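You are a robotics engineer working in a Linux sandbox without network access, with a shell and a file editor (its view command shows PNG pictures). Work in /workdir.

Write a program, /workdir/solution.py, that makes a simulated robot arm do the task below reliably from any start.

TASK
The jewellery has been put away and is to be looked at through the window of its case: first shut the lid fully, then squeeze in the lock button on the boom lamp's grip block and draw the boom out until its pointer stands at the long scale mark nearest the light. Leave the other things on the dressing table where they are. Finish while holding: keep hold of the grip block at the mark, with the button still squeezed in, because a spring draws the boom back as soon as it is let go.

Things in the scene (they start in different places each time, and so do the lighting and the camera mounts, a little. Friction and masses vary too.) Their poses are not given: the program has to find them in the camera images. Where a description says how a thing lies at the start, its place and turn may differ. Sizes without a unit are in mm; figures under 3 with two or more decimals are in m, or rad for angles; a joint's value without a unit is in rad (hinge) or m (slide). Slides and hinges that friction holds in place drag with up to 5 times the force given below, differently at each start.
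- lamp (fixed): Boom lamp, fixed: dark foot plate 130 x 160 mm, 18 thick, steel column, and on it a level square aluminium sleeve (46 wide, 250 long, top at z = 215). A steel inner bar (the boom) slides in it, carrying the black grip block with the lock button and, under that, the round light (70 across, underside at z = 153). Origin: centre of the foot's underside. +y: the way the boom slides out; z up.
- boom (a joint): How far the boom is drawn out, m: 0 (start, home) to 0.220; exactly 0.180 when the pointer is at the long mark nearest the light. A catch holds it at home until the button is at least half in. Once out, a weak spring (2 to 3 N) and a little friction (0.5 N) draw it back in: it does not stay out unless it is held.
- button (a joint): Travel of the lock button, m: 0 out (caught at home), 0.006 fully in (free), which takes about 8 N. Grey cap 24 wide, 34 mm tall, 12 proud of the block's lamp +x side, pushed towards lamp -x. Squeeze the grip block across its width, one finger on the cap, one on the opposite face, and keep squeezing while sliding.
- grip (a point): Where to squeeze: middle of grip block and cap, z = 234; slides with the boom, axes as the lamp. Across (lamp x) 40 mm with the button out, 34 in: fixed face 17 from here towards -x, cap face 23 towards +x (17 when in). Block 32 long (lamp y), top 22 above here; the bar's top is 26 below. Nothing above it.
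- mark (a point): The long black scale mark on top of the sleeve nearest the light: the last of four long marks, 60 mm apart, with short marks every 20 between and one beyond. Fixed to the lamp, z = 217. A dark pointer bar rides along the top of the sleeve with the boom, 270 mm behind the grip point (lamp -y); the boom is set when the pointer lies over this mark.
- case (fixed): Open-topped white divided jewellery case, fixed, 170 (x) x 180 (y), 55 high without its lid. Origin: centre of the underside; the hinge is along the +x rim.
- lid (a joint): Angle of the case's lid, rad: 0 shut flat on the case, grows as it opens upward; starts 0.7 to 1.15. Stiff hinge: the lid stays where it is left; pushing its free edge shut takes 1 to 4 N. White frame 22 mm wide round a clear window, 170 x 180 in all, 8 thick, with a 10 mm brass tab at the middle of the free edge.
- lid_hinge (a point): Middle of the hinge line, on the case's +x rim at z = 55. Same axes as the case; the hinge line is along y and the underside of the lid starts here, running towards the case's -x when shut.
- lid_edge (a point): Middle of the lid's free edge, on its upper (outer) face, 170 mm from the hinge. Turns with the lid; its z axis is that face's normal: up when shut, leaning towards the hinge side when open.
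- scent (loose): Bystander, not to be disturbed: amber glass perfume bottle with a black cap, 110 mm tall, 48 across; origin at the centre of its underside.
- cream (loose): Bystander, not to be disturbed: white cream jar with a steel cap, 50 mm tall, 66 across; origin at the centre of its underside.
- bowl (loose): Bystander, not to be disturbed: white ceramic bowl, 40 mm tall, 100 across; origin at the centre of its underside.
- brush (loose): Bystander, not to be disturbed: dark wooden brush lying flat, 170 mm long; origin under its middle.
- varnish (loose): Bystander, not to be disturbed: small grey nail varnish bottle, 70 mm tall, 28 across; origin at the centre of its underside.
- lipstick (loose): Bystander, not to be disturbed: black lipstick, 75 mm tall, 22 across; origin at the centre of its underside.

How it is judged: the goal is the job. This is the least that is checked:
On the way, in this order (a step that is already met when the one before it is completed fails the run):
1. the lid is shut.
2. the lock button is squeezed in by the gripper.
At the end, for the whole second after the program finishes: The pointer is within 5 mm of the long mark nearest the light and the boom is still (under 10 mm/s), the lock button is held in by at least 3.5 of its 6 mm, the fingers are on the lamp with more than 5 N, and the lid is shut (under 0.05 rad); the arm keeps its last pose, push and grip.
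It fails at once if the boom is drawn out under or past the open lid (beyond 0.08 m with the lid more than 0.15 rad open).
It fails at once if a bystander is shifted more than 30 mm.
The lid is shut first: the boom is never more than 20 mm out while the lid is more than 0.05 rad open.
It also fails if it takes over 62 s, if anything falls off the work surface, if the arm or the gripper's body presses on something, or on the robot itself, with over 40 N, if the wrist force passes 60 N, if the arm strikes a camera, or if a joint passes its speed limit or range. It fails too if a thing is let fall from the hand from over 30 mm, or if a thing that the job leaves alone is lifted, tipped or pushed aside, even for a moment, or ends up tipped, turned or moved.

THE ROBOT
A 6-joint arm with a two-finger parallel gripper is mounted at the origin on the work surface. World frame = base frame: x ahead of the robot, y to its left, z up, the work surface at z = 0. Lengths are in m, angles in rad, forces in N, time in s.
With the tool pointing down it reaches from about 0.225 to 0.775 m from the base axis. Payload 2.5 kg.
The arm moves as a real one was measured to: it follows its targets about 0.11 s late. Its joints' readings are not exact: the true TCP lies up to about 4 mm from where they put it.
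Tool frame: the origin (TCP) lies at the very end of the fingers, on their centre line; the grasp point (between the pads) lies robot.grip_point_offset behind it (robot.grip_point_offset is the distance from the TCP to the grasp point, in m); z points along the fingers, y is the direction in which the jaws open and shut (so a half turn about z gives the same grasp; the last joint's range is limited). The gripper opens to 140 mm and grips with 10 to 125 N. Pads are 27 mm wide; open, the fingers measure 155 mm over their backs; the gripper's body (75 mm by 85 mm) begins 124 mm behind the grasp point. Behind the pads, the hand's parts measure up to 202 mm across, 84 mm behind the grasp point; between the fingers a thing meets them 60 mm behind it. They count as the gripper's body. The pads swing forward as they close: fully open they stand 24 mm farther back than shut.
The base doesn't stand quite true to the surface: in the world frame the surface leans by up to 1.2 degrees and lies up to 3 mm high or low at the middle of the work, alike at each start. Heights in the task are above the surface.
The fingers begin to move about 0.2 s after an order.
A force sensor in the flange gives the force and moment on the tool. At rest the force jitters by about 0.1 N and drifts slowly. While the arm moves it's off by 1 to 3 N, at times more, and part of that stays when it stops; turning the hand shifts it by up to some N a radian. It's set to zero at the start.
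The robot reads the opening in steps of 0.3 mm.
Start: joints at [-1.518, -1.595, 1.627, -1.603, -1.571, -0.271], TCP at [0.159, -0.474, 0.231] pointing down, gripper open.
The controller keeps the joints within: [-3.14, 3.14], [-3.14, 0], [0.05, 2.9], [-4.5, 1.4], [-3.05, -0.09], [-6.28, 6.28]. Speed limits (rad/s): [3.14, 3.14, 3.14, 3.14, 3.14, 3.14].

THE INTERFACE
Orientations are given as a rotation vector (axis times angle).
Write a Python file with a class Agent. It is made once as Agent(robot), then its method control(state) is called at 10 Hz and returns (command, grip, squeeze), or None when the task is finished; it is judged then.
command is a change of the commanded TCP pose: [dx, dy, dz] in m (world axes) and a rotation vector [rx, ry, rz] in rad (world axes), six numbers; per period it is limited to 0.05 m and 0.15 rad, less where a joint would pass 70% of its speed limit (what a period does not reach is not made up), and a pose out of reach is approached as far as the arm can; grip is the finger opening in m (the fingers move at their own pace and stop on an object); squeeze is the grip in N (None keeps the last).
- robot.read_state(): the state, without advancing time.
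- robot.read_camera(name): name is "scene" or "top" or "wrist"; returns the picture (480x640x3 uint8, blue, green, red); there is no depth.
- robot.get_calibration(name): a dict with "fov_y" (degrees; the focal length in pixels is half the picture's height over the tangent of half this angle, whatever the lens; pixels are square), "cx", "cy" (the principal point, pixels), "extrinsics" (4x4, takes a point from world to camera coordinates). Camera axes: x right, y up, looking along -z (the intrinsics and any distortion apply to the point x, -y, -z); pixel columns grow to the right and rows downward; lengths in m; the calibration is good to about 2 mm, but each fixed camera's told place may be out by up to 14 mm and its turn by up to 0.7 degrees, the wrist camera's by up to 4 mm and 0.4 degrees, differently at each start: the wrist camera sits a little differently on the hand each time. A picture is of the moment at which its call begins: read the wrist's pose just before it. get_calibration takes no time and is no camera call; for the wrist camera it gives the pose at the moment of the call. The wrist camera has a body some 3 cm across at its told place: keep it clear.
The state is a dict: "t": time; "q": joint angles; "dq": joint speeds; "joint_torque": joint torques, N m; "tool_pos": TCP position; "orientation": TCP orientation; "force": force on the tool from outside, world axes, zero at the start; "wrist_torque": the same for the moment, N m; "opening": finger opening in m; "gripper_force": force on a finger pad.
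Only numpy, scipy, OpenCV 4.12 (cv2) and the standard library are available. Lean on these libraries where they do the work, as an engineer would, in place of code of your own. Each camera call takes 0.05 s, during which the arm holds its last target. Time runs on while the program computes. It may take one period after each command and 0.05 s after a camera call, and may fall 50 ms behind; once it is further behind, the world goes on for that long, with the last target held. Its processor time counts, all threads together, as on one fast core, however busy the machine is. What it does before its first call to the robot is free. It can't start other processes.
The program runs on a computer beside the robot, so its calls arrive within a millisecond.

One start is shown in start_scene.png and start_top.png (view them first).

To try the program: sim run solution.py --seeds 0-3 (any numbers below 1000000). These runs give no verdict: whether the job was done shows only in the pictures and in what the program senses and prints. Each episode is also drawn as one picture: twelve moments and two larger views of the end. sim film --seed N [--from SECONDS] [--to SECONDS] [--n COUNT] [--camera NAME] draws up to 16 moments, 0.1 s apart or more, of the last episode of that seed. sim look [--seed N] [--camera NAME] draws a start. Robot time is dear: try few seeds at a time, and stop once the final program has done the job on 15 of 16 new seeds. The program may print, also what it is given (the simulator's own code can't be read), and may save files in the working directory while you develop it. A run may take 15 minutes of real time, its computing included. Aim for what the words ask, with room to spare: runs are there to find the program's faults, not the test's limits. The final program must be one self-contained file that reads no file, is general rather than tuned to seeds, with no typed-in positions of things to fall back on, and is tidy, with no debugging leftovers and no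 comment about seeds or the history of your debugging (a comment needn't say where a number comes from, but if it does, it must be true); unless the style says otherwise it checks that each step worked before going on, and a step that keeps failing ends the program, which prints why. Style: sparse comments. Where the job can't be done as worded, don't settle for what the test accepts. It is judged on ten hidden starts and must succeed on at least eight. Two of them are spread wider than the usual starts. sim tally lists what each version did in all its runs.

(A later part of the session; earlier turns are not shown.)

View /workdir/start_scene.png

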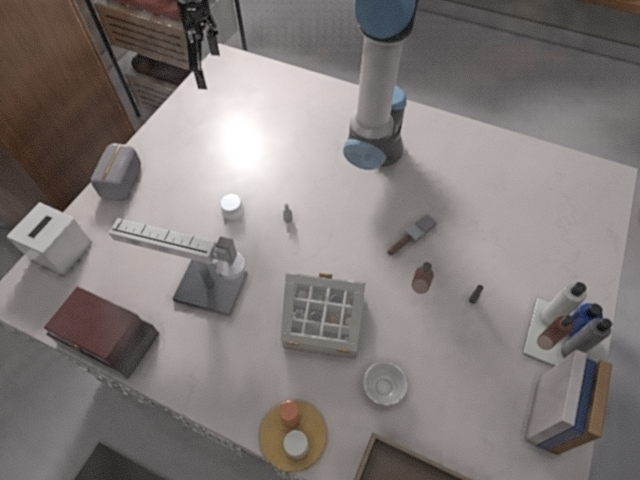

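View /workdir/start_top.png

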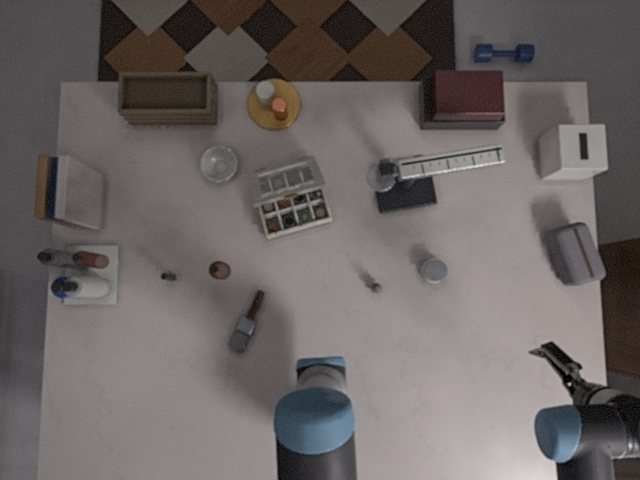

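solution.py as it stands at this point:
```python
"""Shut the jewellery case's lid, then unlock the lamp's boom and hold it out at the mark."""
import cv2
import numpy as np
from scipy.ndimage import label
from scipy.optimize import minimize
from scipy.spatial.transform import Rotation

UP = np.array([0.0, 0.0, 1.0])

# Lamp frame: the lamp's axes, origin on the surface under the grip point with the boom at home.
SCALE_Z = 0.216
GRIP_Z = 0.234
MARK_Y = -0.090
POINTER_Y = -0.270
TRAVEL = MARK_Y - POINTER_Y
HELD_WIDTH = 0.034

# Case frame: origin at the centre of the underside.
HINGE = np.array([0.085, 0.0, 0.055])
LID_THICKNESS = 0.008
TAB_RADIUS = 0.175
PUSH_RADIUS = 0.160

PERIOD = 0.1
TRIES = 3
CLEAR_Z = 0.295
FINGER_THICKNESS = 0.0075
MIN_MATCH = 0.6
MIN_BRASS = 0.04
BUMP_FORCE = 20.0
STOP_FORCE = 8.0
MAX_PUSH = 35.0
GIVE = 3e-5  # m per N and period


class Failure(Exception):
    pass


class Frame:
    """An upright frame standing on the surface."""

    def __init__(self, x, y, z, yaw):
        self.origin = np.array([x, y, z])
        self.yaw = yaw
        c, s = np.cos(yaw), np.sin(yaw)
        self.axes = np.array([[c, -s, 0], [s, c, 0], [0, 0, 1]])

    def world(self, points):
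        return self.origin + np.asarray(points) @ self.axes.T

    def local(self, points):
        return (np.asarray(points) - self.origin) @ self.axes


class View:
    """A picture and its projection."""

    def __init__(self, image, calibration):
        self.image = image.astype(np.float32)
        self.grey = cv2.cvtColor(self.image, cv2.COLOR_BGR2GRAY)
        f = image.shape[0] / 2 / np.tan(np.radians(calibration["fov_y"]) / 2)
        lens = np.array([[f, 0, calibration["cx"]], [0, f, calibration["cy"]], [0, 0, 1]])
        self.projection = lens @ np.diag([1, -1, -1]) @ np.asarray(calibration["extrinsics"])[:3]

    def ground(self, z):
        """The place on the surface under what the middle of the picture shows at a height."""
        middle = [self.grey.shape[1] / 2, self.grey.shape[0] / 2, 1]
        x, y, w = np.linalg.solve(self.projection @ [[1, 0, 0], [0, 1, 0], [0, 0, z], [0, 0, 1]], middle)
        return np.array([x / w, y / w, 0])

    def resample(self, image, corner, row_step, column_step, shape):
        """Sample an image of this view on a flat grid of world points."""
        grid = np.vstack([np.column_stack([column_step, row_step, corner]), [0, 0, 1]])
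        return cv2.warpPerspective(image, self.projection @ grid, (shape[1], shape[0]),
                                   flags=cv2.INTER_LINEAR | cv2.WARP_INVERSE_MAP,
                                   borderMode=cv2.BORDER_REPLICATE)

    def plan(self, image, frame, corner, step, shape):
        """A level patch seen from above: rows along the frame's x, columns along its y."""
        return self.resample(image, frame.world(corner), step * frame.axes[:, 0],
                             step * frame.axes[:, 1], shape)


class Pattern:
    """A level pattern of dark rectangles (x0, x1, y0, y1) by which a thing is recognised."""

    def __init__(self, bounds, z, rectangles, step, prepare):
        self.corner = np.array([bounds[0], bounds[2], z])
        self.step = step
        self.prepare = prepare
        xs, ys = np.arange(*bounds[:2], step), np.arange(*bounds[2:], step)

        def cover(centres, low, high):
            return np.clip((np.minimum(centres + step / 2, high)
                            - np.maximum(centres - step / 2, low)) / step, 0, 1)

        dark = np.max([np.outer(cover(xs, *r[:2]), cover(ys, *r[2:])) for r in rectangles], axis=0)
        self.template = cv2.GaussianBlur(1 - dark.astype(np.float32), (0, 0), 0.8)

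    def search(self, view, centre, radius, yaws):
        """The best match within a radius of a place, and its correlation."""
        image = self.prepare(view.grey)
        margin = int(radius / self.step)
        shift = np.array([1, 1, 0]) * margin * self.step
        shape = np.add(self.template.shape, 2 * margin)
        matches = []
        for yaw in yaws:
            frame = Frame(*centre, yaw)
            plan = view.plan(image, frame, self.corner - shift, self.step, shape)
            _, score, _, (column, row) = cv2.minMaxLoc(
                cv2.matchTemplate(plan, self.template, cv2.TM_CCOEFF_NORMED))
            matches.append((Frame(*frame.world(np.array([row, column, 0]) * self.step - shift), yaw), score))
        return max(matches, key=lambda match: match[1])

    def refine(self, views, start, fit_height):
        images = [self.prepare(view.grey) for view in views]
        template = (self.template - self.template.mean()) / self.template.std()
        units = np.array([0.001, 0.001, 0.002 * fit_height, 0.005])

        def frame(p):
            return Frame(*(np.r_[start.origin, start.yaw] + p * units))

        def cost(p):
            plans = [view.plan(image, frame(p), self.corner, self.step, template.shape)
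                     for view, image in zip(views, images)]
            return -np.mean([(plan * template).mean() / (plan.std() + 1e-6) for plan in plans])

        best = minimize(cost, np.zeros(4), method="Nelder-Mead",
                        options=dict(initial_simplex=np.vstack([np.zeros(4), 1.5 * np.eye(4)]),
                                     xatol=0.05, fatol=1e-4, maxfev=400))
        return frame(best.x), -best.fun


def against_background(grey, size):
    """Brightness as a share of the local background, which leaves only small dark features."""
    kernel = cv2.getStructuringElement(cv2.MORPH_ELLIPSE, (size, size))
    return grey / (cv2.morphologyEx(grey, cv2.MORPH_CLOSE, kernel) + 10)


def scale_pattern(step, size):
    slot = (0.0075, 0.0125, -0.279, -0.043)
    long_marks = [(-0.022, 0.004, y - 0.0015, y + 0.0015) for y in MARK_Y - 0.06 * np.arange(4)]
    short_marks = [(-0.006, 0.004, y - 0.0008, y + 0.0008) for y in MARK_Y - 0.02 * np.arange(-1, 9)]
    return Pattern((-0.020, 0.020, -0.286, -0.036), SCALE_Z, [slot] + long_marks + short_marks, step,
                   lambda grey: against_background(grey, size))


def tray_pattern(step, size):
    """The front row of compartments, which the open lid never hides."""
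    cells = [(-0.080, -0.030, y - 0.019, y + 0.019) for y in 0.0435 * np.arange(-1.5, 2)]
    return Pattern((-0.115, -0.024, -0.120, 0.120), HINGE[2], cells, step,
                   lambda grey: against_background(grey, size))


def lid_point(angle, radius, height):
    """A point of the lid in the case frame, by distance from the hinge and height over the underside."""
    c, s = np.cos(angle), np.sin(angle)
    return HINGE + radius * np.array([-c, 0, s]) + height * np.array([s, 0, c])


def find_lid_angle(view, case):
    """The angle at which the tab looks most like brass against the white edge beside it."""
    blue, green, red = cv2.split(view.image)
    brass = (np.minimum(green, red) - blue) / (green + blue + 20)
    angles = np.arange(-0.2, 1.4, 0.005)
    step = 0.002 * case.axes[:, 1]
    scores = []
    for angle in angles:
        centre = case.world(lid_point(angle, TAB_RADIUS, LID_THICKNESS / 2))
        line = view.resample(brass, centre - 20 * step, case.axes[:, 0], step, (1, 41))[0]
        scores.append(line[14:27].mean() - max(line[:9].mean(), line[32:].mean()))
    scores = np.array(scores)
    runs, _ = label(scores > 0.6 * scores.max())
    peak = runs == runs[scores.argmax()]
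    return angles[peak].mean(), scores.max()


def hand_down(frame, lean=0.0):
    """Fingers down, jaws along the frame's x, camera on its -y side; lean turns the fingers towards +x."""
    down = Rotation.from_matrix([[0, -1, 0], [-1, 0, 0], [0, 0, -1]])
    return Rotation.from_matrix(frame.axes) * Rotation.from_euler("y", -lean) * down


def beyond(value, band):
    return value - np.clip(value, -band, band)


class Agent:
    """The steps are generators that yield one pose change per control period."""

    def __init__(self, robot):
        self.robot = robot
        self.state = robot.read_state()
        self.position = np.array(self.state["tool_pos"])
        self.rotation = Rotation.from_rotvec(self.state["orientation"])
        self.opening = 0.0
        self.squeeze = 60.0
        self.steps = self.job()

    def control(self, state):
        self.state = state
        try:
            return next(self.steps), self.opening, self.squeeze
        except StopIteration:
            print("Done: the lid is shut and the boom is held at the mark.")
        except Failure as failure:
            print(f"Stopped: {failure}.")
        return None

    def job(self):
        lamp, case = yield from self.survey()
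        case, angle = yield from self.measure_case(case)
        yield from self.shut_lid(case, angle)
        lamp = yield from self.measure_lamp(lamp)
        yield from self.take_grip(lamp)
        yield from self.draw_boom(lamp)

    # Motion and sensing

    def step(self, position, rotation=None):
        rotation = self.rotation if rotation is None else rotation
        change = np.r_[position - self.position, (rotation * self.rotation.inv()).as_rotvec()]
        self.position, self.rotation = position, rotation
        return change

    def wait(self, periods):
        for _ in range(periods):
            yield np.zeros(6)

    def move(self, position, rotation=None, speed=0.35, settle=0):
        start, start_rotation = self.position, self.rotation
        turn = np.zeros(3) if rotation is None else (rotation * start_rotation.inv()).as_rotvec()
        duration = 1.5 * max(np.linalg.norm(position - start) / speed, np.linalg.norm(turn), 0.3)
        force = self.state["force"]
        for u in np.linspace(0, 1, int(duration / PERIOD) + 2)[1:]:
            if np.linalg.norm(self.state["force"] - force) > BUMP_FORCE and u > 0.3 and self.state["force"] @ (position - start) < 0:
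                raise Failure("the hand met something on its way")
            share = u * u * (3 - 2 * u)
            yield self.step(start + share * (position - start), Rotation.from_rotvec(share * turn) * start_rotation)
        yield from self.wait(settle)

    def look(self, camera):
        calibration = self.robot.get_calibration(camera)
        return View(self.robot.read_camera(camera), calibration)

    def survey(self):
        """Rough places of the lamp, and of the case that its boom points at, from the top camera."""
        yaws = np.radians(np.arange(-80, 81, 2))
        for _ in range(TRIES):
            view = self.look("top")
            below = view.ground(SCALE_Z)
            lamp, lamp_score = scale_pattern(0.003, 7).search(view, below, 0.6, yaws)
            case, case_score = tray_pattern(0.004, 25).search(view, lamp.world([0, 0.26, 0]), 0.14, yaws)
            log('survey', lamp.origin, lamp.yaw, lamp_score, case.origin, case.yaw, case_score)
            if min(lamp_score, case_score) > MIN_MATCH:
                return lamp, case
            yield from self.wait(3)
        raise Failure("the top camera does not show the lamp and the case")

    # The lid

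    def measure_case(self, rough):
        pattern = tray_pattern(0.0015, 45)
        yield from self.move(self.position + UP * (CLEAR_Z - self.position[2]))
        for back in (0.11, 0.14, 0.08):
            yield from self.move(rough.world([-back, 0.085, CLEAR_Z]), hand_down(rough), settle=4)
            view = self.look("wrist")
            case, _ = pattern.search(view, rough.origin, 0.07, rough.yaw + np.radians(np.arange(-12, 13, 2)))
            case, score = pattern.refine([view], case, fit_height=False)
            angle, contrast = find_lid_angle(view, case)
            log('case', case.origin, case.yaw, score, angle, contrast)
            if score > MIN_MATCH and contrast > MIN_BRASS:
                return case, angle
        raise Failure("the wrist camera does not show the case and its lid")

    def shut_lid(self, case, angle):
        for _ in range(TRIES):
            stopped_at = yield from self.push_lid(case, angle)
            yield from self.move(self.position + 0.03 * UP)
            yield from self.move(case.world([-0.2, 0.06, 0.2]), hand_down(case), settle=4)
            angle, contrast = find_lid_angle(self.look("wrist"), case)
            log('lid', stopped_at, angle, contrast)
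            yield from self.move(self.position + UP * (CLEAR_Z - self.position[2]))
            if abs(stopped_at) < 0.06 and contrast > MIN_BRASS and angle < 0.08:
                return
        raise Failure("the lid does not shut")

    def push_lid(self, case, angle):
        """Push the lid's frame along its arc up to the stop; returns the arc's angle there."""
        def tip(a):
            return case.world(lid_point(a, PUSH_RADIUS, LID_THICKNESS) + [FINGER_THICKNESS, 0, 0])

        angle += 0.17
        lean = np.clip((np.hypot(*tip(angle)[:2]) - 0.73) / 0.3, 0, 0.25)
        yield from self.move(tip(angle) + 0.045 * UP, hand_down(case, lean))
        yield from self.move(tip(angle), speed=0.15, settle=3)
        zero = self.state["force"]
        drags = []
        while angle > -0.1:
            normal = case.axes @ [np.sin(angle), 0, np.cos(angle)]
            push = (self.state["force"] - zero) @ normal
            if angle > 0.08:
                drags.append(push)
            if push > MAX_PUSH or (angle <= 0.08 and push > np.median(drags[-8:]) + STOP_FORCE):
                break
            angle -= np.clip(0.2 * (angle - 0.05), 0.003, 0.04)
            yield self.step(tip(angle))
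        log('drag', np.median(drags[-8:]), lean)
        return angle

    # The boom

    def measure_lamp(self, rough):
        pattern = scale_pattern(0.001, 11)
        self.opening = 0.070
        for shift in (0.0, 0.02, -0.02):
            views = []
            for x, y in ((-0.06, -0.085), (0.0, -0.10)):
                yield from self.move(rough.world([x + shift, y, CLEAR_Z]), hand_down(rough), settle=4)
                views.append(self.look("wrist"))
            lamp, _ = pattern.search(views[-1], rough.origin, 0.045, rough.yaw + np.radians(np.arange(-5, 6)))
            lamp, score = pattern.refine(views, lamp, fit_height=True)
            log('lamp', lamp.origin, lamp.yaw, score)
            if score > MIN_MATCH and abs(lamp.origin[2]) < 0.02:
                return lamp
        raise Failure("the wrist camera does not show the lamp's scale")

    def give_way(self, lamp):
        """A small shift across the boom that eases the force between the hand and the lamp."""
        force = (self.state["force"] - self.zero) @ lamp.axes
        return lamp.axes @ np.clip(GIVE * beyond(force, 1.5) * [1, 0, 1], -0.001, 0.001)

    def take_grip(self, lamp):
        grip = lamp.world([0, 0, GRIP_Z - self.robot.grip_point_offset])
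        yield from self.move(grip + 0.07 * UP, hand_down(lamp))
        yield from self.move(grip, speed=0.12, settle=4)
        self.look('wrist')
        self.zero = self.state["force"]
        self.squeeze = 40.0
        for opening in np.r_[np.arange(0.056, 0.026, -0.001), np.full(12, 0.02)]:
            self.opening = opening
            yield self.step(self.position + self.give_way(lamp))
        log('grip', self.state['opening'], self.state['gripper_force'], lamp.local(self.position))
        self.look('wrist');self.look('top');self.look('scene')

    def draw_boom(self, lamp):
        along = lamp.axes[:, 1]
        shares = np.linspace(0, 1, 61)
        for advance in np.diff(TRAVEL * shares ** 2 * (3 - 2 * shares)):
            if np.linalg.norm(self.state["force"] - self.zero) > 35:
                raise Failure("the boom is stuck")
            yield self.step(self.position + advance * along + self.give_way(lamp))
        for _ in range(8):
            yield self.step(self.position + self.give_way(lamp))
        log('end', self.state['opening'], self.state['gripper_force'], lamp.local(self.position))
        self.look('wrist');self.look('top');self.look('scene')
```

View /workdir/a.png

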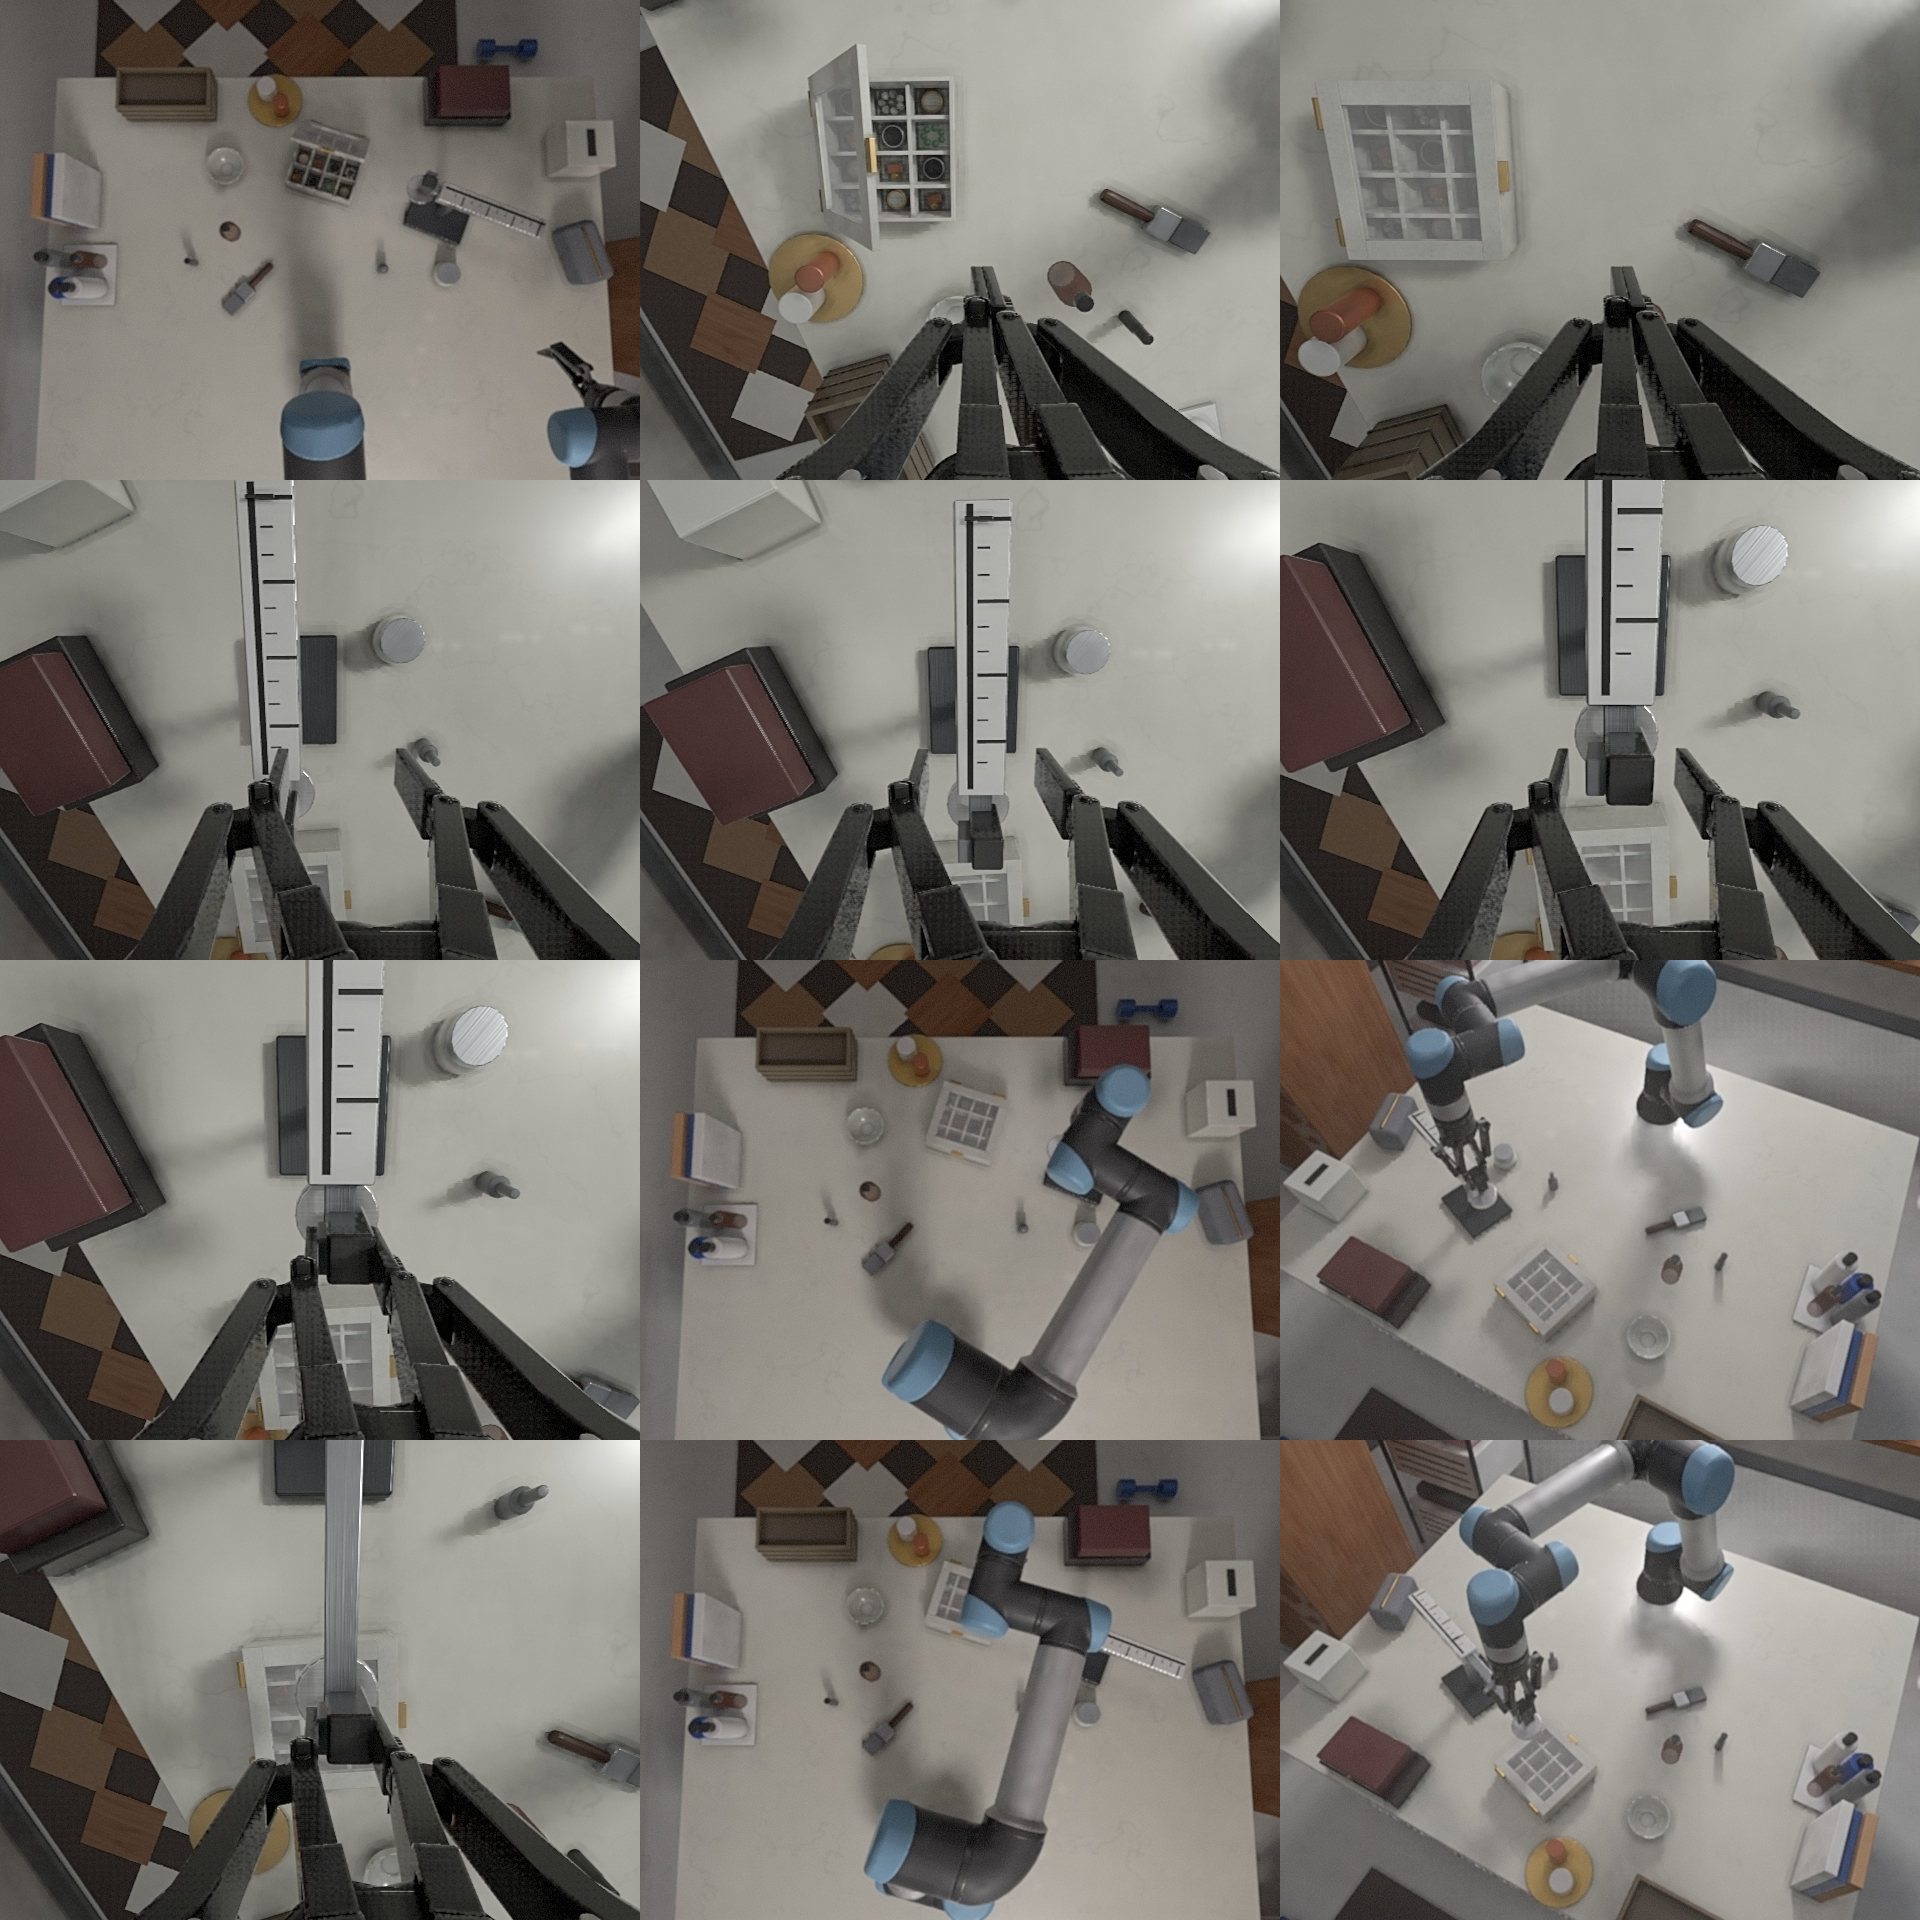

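```bash
cd /workdir; cat > t2.py <<'E'
from solution import *
import pickle,sys
L=pickle.load(open('d/r_291591.pk','rb'))
lg={a[0]:a[1:] for t,a in L['log']}
lamp=Frame(*lg['lamp'][0],lg['lamp'][1])
V=[View(d[1],d[2]) for d in L['img']]
print(scale_pattern(.001,11).refine([V[4]],lamp,True)[0].__dict__)
R=[V[i].plan(V[i].image,lamp,[-.04,-.31,.216],.00025,(320,1400)) for i in (4,10,11)]
R+=[np.hstack([V[i].plan(V[i].image,Frame(*L['img'][i][3]['tool_pos'],lamp.yaw),[-.04,-.09,.04],.00025,(320,700)) for i in (6,9)])]
cv2.imwrite('b.png',np.vstack(R))
E
python3 t2.py
```

View /workdir/b.png

```text
{'origin': array([ 0.59776238, -0.21878209,  0.00221955]), 'yaw': np.float64(-0.37057902453684327), 'axes': array([[ 0.93211781,  0.36215521,  0.        ],
       [-0.36215521,  0.93211781,  0.        ],
       [ 0.        ,  0.        ,  1.        ]])}
[ WARN:0@0.486] global loadsave.cpp:1063 imwrite_ Unsupported depth image for selected encoder is fallbacked to CV_8U.
```

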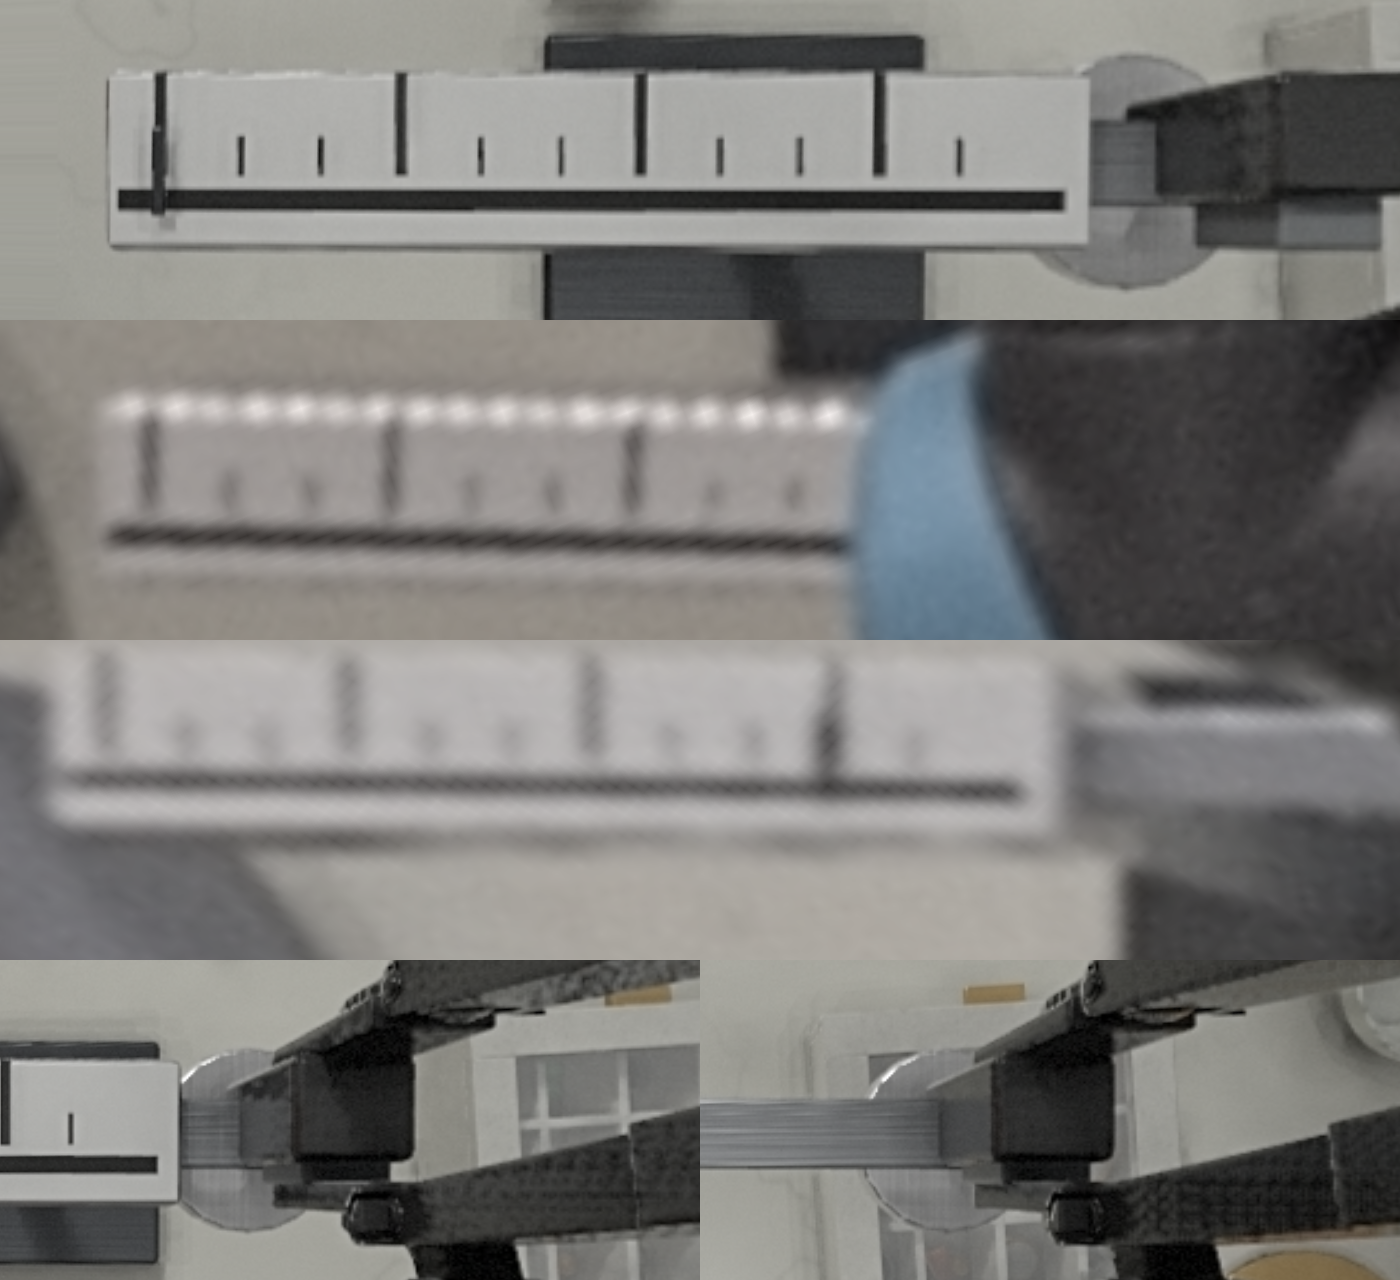

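```bash
cd /workdir; python3 - <<'E'
s=open('solution.py').read()
head=s[:s.index('def hand_down')]
head=head.replace('''HELD_WIDTH = 0.034
''','''BLOCK_TOP_Z = 0.256
POINTER_Z = 0.218
HELD_WIDTH = 0.034
''').replace('''CLEAR_Z = 0.295
''','''CLEAR_Z = 0.295  # the fingers pass over the lamp and the open lid
LOOK_REACH = 0.75
''').replace('''BUMP_FORCE = 20.0
STOP_FORCE = 8.0
MAX_PUSH = 35.0
''','''BUMP_FORCE = 20.0
STOP_FORCE = 8.0  # over the hinge's drag
MAX_PUSH = 38.0
MAX_PULL = 25.0
SQUEEZE = 40.0
''')
head=head.replace('''def refine(self, views, start, fit_height):
        images = [self.prepare(view.grey) for view in views]''','''def refine(self, view, start, fit_height):
        image = self.prepare(view.grey)''').replace('''            plans = [view.plan(image, frame(p), self.corner, self.step, template.shape)
                     for view, image in zip(views, images)]
            return -np.mean([(plan * template).mean() / (plan.std() + 1e-6) for plan in plans])''','''            plan = view.plan(image, frame(p), self.corner, self.step, template.shape)
            return -(plan * template).mean() / (plan.std() + 1e-6)''')
body='''def read_pointer(view, lamp):
    """How far the pointer stands past the mark in a fixed camera, or None if the scale is hidden."""
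    pattern = scale_pattern(0.002, 7)
    seen, _ = pattern.search(view, lamp.origin, 0.03, lamp.yaw + np.radians([-1, 0, 1]))
    seen, score = pattern.refine(view, seen, fit_height=True)
    ys = np.arange(-0.015, 0.015, 0.0005)

    def strip(y):
        return view.plan(view.grey, seen, [-0.006, y + ys[0], POINTER_Z], 0.0005, (20, len(ys))).mean(axis=0)

    shade = 1 - strip(MARK_Y) / strip(MARK_Y - 0.06)
    covered = shade.min() > 0.1 or max(shade[0], shade[-1]) > 0.2
    if score < MIN_MATCH or covered or shade.max() < 0.1:
        return None
    return np.average(ys, weights=np.maximum(shade - shade.max() / 2, 0))


def hand_down(frame, lean=0.0):
    """Fingers down, jaws along the frame's x, camera on its -y side; lean turns the fingers towards +x."""
    down = Rotation.from_matrix([[0, -1, 0], [-1, 0, 0], [0, 0, -1]])
    return Rotation.from_matrix(frame.axes) * Rotation.from_euler("y", -lean) * down


def ease(periods):
    u = np.linspace(0, 1, periods + 1)
    return u * u * (3 - 2 * u)


class Agent:
    """The steps are generators that yield one pose change per control period."""

    def __init__(self, robot):
        self.robot = robot
        self.state = robot.read_state()
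        self.position = np.array(self.state["tool_pos"])
        self.rotation = Rotation.from_rotvec(self.state["orientation"])
        self.free_force = np.zeros(3)
        self.opening = 0.0
        self.steps = self.job()

    def control(self, state):
        self.state = state
        try:
            return next(self.steps), self.opening, SQUEEZE
        except StopIteration:
            print("Done: holding the boom at the mark.")
        except Failure as failure:
            print(f"Stopped: {failure}.")
        return None

    def job(self):
        lamp, case = yield from self.survey()
        yield from self.rise()
        case, angle = yield from self.measure_case(case)
        yield from self.shut_lid(case, angle)
        for _ in range(TRIES):
            lamp = yield from self.measure_lamp(lamp)
            if (yield from self.take_grip(lamp)) and (yield from self.draw_boom(lamp)):
                self.check_pointer(lamp)
                return
            self.opening = 0.08
            yield from self.wait(8)
            yield from self.rise()
        raise Failure("the boom could not be unlocked and drawn to the mark")

    # Motion and sensing

    def step(self, position, rotation=None):
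        rotation = self.rotation if rotation is None else rotation
        change = np.r_[position - self.position, (rotation * self.rotation.inv()).as_rotvec()]
        self.position, self.rotation = position, rotation
        return change

    def wait(self, periods):
        for _ in range(periods):
            yield np.zeros(6)

    def move(self, position, rotation=None, speed=0.35):
        start, start_rotation = self.position, self.rotation
        way = position - start
        length = np.linalg.norm(way)
        turn = np.zeros(3) if rotation is None else (rotation * start_rotation.inv()).as_rotvec()
        duration = 1.5 * max(length / speed, np.linalg.norm(turn), 0.3)
        for share in ease(int(duration / PERIOD) + 1)[1:]:
            if -self.state["force"] @ way > BUMP_FORCE * length:
                raise Failure("the hand met something on its way")
            yield self.step(start + share * way, Rotation.from_rotvec(share * turn) * start_rotation)

    def settle(self):
        """Come to rest in free air, check the arrival and zero the force."""
        yield from self.wait(4)
        if np.linalg.norm(self.state["tool_pos"] - self.position) > 0.005:
            raise Failure("the arm does not reach its goal")
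        self.free_force = np.array(self.state["force"])

    def rise(self, z=CLEAR_Z):
        yield from self.move(np.r_[self.position[:2], z])

    def force(self):
        return self.state["force"] - self.free_force

    def look(self, camera):
        calibration = self.robot.get_calibration(camera)
        return View(self.robot.read_camera(camera), calibration)

    def look_from(self, frame, place):
        goal = frame.world(place)
        goal[:2] *= min(1, LOOK_REACH / np.hypot(*goal[:2]))
        yield from self.move(goal, hand_down(frame))
        yield from self.settle()
        return self.look("wrist")

    def survey(self):
        """Rough places of the lamp, and of the case that its boom points at, from the top camera."""
        yaws = np.radians(np.arange(-80, 81, 2))
        for _ in range(TRIES):
            view = self.look("top")
            lamp, lamp_score = scale_pattern(0.003, 7).search(view, view.ground(SCALE_Z), 0.6, yaws)
            ahead = lamp.world([0, TRAVEL + 0.08, 0])
            case, case_score = tray_pattern(0.004, 25).search(view, ahead, 0.14, yaws)
            log('survey', lamp.origin, lamp.yaw, lamp_score, case.origin, case.yaw, case_score)
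            if min(lamp_score, case_score) > MIN_MATCH:
                return lamp, case
            yield from self.wait(3)
        raise Failure("the top camera does not show the lamp and the case")

    # The lid

    def measure_case(self, rough):
        pattern = tray_pattern(0.0015, 45)
        yaws = rough.yaw + np.radians(np.arange(-12, 13, 2))
        for x in (-0.11, -0.15, -0.07):
            view = yield from self.look_from(rough, [x, 0.085, CLEAR_Z])
            case, _ = pattern.search(view, rough.origin, 0.07, yaws)
            case, score = pattern.refine(view, case, fit_height=False)
            angle, contrast = find_lid_angle(view, case)
            log('case', case.origin, case.yaw, score, angle, contrast)
            if score > MIN_MATCH and contrast > MIN_BRASS:
                return case, angle
        raise Failure("the wrist camera does not show the case and its lid")

    def shut_lid(self, case, angle):
        for attempt in range(TRIES):
            met_stop = yield from self.push_lid(case, angle + 0.17)
            yield from self.rise(self.position[2] + 0.08)
            view = yield from self.look_from(case, [-0.2 + 0.03 * attempt, 0.06, 0.2])
            seen, contrast = find_lid_angle(view, case)
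            log('lid', met_stop, seen, contrast)
            yield from self.rise()
            if met_stop and contrast > MIN_BRASS and seen < 0.08:
                print(f"Lid shut from {angle:.2f} rad: pressed to its stop, seen at {seen:.2f} rad.")
                return
        raise Failure("the lid does not shut")

    def push_lid(self, case, angle):
        """Push the lid's frame along its arc with the shut fingers; true if it met the case."""
        def tip(a):
            return case.world(lid_point(a, PUSH_RADIUS, LID_THICKNESS) + [FINGER_THICKNESS, 0, 0])

        # Leaning the fingers outwards extends the reach.
        lean = np.clip((np.hypot(*tip(angle)[:2]) - 0.72) / 0.3, 0, 0.3)
        yield from self.move(tip(angle) + 0.045 * UP, hand_down(case, lean))
        yield from self.move(tip(angle), speed=0.15)
        yield from self.settle()
        drags = []
        while angle > -0.12:
            push = self.force() @ case.axes @ [np.sin(angle), 0, np.cos(angle)]
            if angle > 0.08:
                drags.append(push)
            if push > MAX_PUSH or (angle <= 0.08 and push > np.median(drags[-8:]) + STOP_FORCE):
                log('drag', np.median(drags[-8:]), lean, angle)
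                return angle < 0.05
            angle -= np.clip(0.2 * (angle - 0.05), 0.003, 0.04)
            yield self.step(tip(angle))
        return False

    # The boom

    def measure_lamp(self, rough):
        pattern = scale_pattern(0.001, 11)
        yaws = rough.yaw + np.radians(np.arange(-5, 6))
        self.opening = 0.14
        for x in (0.0, -0.03, 0.03):
            view = yield from self.look_from(rough, [x, -0.1, CLEAR_Z])
            lamp, _ = pattern.search(view, rough.origin, 0.045, yaws)
            lamp, score = pattern.refine(view, lamp, fit_height=True)
            log('lamp', lamp.origin, lamp.yaw, score)
            if score > MIN_MATCH and abs(lamp.origin[2]) < 0.02:
                return lamp
        raise Failure("the wrist camera does not show the lamp's scale")

    def comply(self, lamp, advance=0.0):
        """One step along the boom, giving way to forces across it."""
        force = self.force() @ lamp.axes
        x, _, z = np.clip(GIVE * (force - np.clip(force, -1.5, 1.5)), -0.001, 0.001)
        return self.step(self.position + lamp.axes @ [x, advance, z])

    def button_is_in(self):
        return abs(self.state["opening"] - HELD_WIDTH + 0.001) < 0.002 and self.state["gripper_force"] > SQUEEZE / 2

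    def take_grip(self, lamp):
        grip = lamp.world([0, 0, GRIP_Z - self.robot.grip_point_offset])
        self.opening = 0.08
        yield from self.move(np.r_[grip[:2], CLEAR_Z], hand_down(lamp))
        yield from self.move(grip, speed=0.12)
        yield from self.settle()
        for self.opening in np.r_[np.arange(0.060, 0.026, -0.001), np.full(10, 0.02)]:
            yield self.comply(lamp)
        log('grip', self.state['opening'], self.state['gripper_force'], lamp.local(self.position))
        if not self.button_is_in():
            print(f"The button is not in: the fingers stand at {1000 * self.state['opening']:.1f} mm.")
        return self.button_is_in()

    def slide(self, lamp, distance, guarded=True):
        """Move the held boom; false if it resists or the grip is lost."""
        for advance in np.r_[np.diff(distance * ease(4 + int(abs(distance) / 0.0035))), np.zeros(5)]:
            if guarded and (np.linalg.norm(self.force()) > MAX_PULL or not self.button_is_in()):
                return False
            yield self.comply(lamp, advance)
        return True

    def block_picture(self, lamp, margin):
        """A strip along the grip block in 0.25 mm steps, fixed to the hand."""
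        hand = Frame(*self.state["tool_pos"], lamp.yaw)
        view = self.look("wrist")
        corner = [-0.010, -0.035 - margin, BLOCK_TOP_Z - GRIP_Z + self.robot.grip_point_offset]
        return view.plan(view.grey, hand, corner, 0.00025, (56, 240 + round(2 * margin / 0.00025)))

    def draw_boom(self, lamp):
        """Draw the boom out by the hand's travel from home, less what the block slips in the fingers."""
        along = lamp.axes[:, 1]
        home = self.state["tool_pos"] @ along
        block = self.block_picture(lamp, 0)
        remaining = TRAVEL
        for _ in range(1 + TRIES):
            if not (yield from self.slide(lamp, remaining)):
                break
            match = cv2.matchTemplate(self.block_picture(lamp, 0.01), block, cv2.TM_CCOEFF_NORMED)[0]
            slip = 0.01 - 0.00025 * match.argmax()
            remaining = TRAVEL - (self.state["tool_pos"] @ along - home - slip)
            log('slide', remaining, slip, match.max(), self.force(), lamp.local(self.position))
            if match.max() < MIN_MATCH:
                break
            if abs(remaining) < 0.001:
                print(f"Boom out {1000 * (TRAVEL - remaining):.1f} mm, slip {1000 * slip:.1f} mm, "
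                      f"fingers at {1000 * self.state['opening']:.1f} mm and {self.state['gripper_force']:.0f} N.")
                return True
        print("The boom stuck or slipped; taking it home.")
        yield from self.slide(lamp, home - self.position @ along, guarded=False)
        return False

    def check_pointer(self, lamp):
        for camera in ("scene", "top"):
            offset = read_pointer(self.look(camera), lamp)
            if offset is not None:
                print(f"The {camera} camera shows the pointer {1000 * offset:+.1f} mm from the mark.")
                if abs(offset) > 0.004:
                    raise Failure("the pointer is not at the mark")
                return
        print("The arm hides the pointer from the fixed cameras.")
'''
open('work.py','w').write(head+body)
E
cat work.py hook.py > dev.py; sim run dev.py --seeds 1,5,6,11
```

```text
seed 1: ran (29.97 s, 0.42 s of it while the program computed)
  peaks (forces smoothed over 0.04 s; joint_speed as a share of its limit): {'wrist_N': 21.32, 'joint_speed': 0.35}
  printed:
    0.0 survey [ 0.6205 -0.0775  0.    ] 0.4887 0.9043 [0.5066 0.1111 0.    ] 0.4887 0.8317
    4.1 case [0.5189 0.098  0.    ] 0.4692 0.852 0.9725 0.113
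    11.6 drag 2.9817 0.0 -0.0042
    13.2 lid True 0.02 0.1229
    Lid shut from 0.97 rad: pressed to its stop, seen at 0.02 rad.
    16.1 lamp [ 0.6334 -0.0955 -0.0015] 0.5015 0.9619
    22.5 grip 0.0325 39.0068 [-0.0028  0.      0.216 ]
    28.6 slide 0.0007 0.0003 0.8951 [ 3.7245 -3.0499  1.7634] [-0.0019  0.18    0.2167]
    Boom out 179.3 mm, slip 0.3 mm, fingers at 32.5 mm and 40 N.
    The scene camera shows the pointer -0.7 mm from the mark.
    Done: holding the boom at the mark.
    d/r_573392.pk
seed 5: ran (29.46 s, 0.41 s of it while the program computed)
  peaks (forces smoothed over 0.04 s; joint_speed as a share of its limit): {'wrist_N': 14.76, 'joint_speed': 0.37}
  printed:
    0.0 survey [ 0.5771 -0.2239  0.    ] 0.0 0.8562 [ 0.557  -0.0021  0.    ] -0.1047 0.853
    4.1 case [ 0.5562 -0.0057  0.    ] -0.1321 0.8647 0.765 0.2001
    11.0 drag 4.31 0.0 -0.0048
    12.6 lid True 0.04 0.1555
    Lid shut from 0.77 rad: pressed to its stop, seen at 0.04 rad.
    15.6 lamp [ 0.5781 -0.2257 -0.001 ] 0.0137 0.9757
    22.0 grip 0.0325 38.9865 [ 0.0009 -0.      0.2165]
    28.1 slide 0.0004 0.0 0.9169 [ 0.7181 -4.0876 -1.3677] [0.001  0.18   0.2162]
    Boom out 179.6 mm, slip 0.0 mm, fingers at 32.5 mm and 39 N.
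    The scene camera shows the pointer +1.5 mm from the mark.
    Done: holding the boom at the mark.
    d/r_340642.pk
seed 6: ran (29.93 s, 0.48 s of it while the program computed)
  peaks (forces smoothed over 0.04 s; joint_speed as a share of its limit): {'wrist_N': 20.19, 'joint_speed': 0.32}
  printed:
    0.0 survey [ 0.5868 -0.2926  0.    ] 0.1396 0.9167 [ 0.5651 -0.0578  0.    ] 0.1047 0.8823
    3.8 case [ 0.5679 -0.0525  0.    ] 0.0825 0.8868 1.0325 0.1295
    11.6 drag 3.662 0.0 -0.0058
    13.2 lid True 0.0475 0.1519
    Lid shut from 1.03 rad: pressed to its stop, seen at 0.05 rad.
    16.1 lamp [ 0.5855 -0.2832  0.003 ] 0.1298 0.9786
    22.5 grip 0.0325 38.9636 [ 0.0013 -0.      0.2165]
    28.5 slide 0.0002 -0.0003 0.9871 [ 1.8855 -3.6447 -0.1567] [0.0022 0.18   0.2165]
    Boom out 179.8 mm, slip -0.3 mm, fingers at 32.5 mm and 39 N.
    The scene camera shows the pointer -0.2 mm from the mark.
    Done: holding the boom at the mark.
    d/r_100087.pk
seed 11: ran (30.92 s, 0.47 s of it while the program computed)
  peaks (forces smoothed over 0.04 s; joint_speed as a share of its limit): {'wrist_N': 17.57, 'joint_speed': 0.39}
  printed:
    0.0 survey [ 0.5648 -0.2913  0.    ] -0.1745 0.8906 [ 0.5885 -0.0493  0.    ] -0.3142 0.8287
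    4.1 case [ 0.6024 -0.0432  0.    ] -0.2881 0.8435 1.155 0.1371
    12.5 drag 4.527 0.0 -0.0116
    14.1 lid True 0.045 0.1565
    Lid shut from 1.16 rad: pressed to its stop, seen at 0.05 rad.
    17.1 lamp [ 0.5744 -0.2841  0.    ] -0.1755 0.9758
    23.5 grip 0.0325 38.9323 [ 0.0019 -0.      0.2165]
    29.5 slide 0.0005 0.0 0.9546 [ 0.6262 -5.1487 -1.3141] [0.0029 0.18   0.2158]
    Boom out 179.5 mm, slip 0.0 mm, fingers at 32.5 mm and 39 N.
    The scene camera shows the pointer +1.1 mm from the mark.
    Done: holding the boom at the mark.
    d/r_487056.pk
seed 1 drawn, picture: /workdir/pics/film_9_1.png
seed 5 drawn, picture: /workdir/pics/film_9_5.png
seed 6 drawn, picture: /workdir/pics/film_9_6.png
seed 11 drawn, picture: /workdir/pics/film_9_11.png
4 run
```

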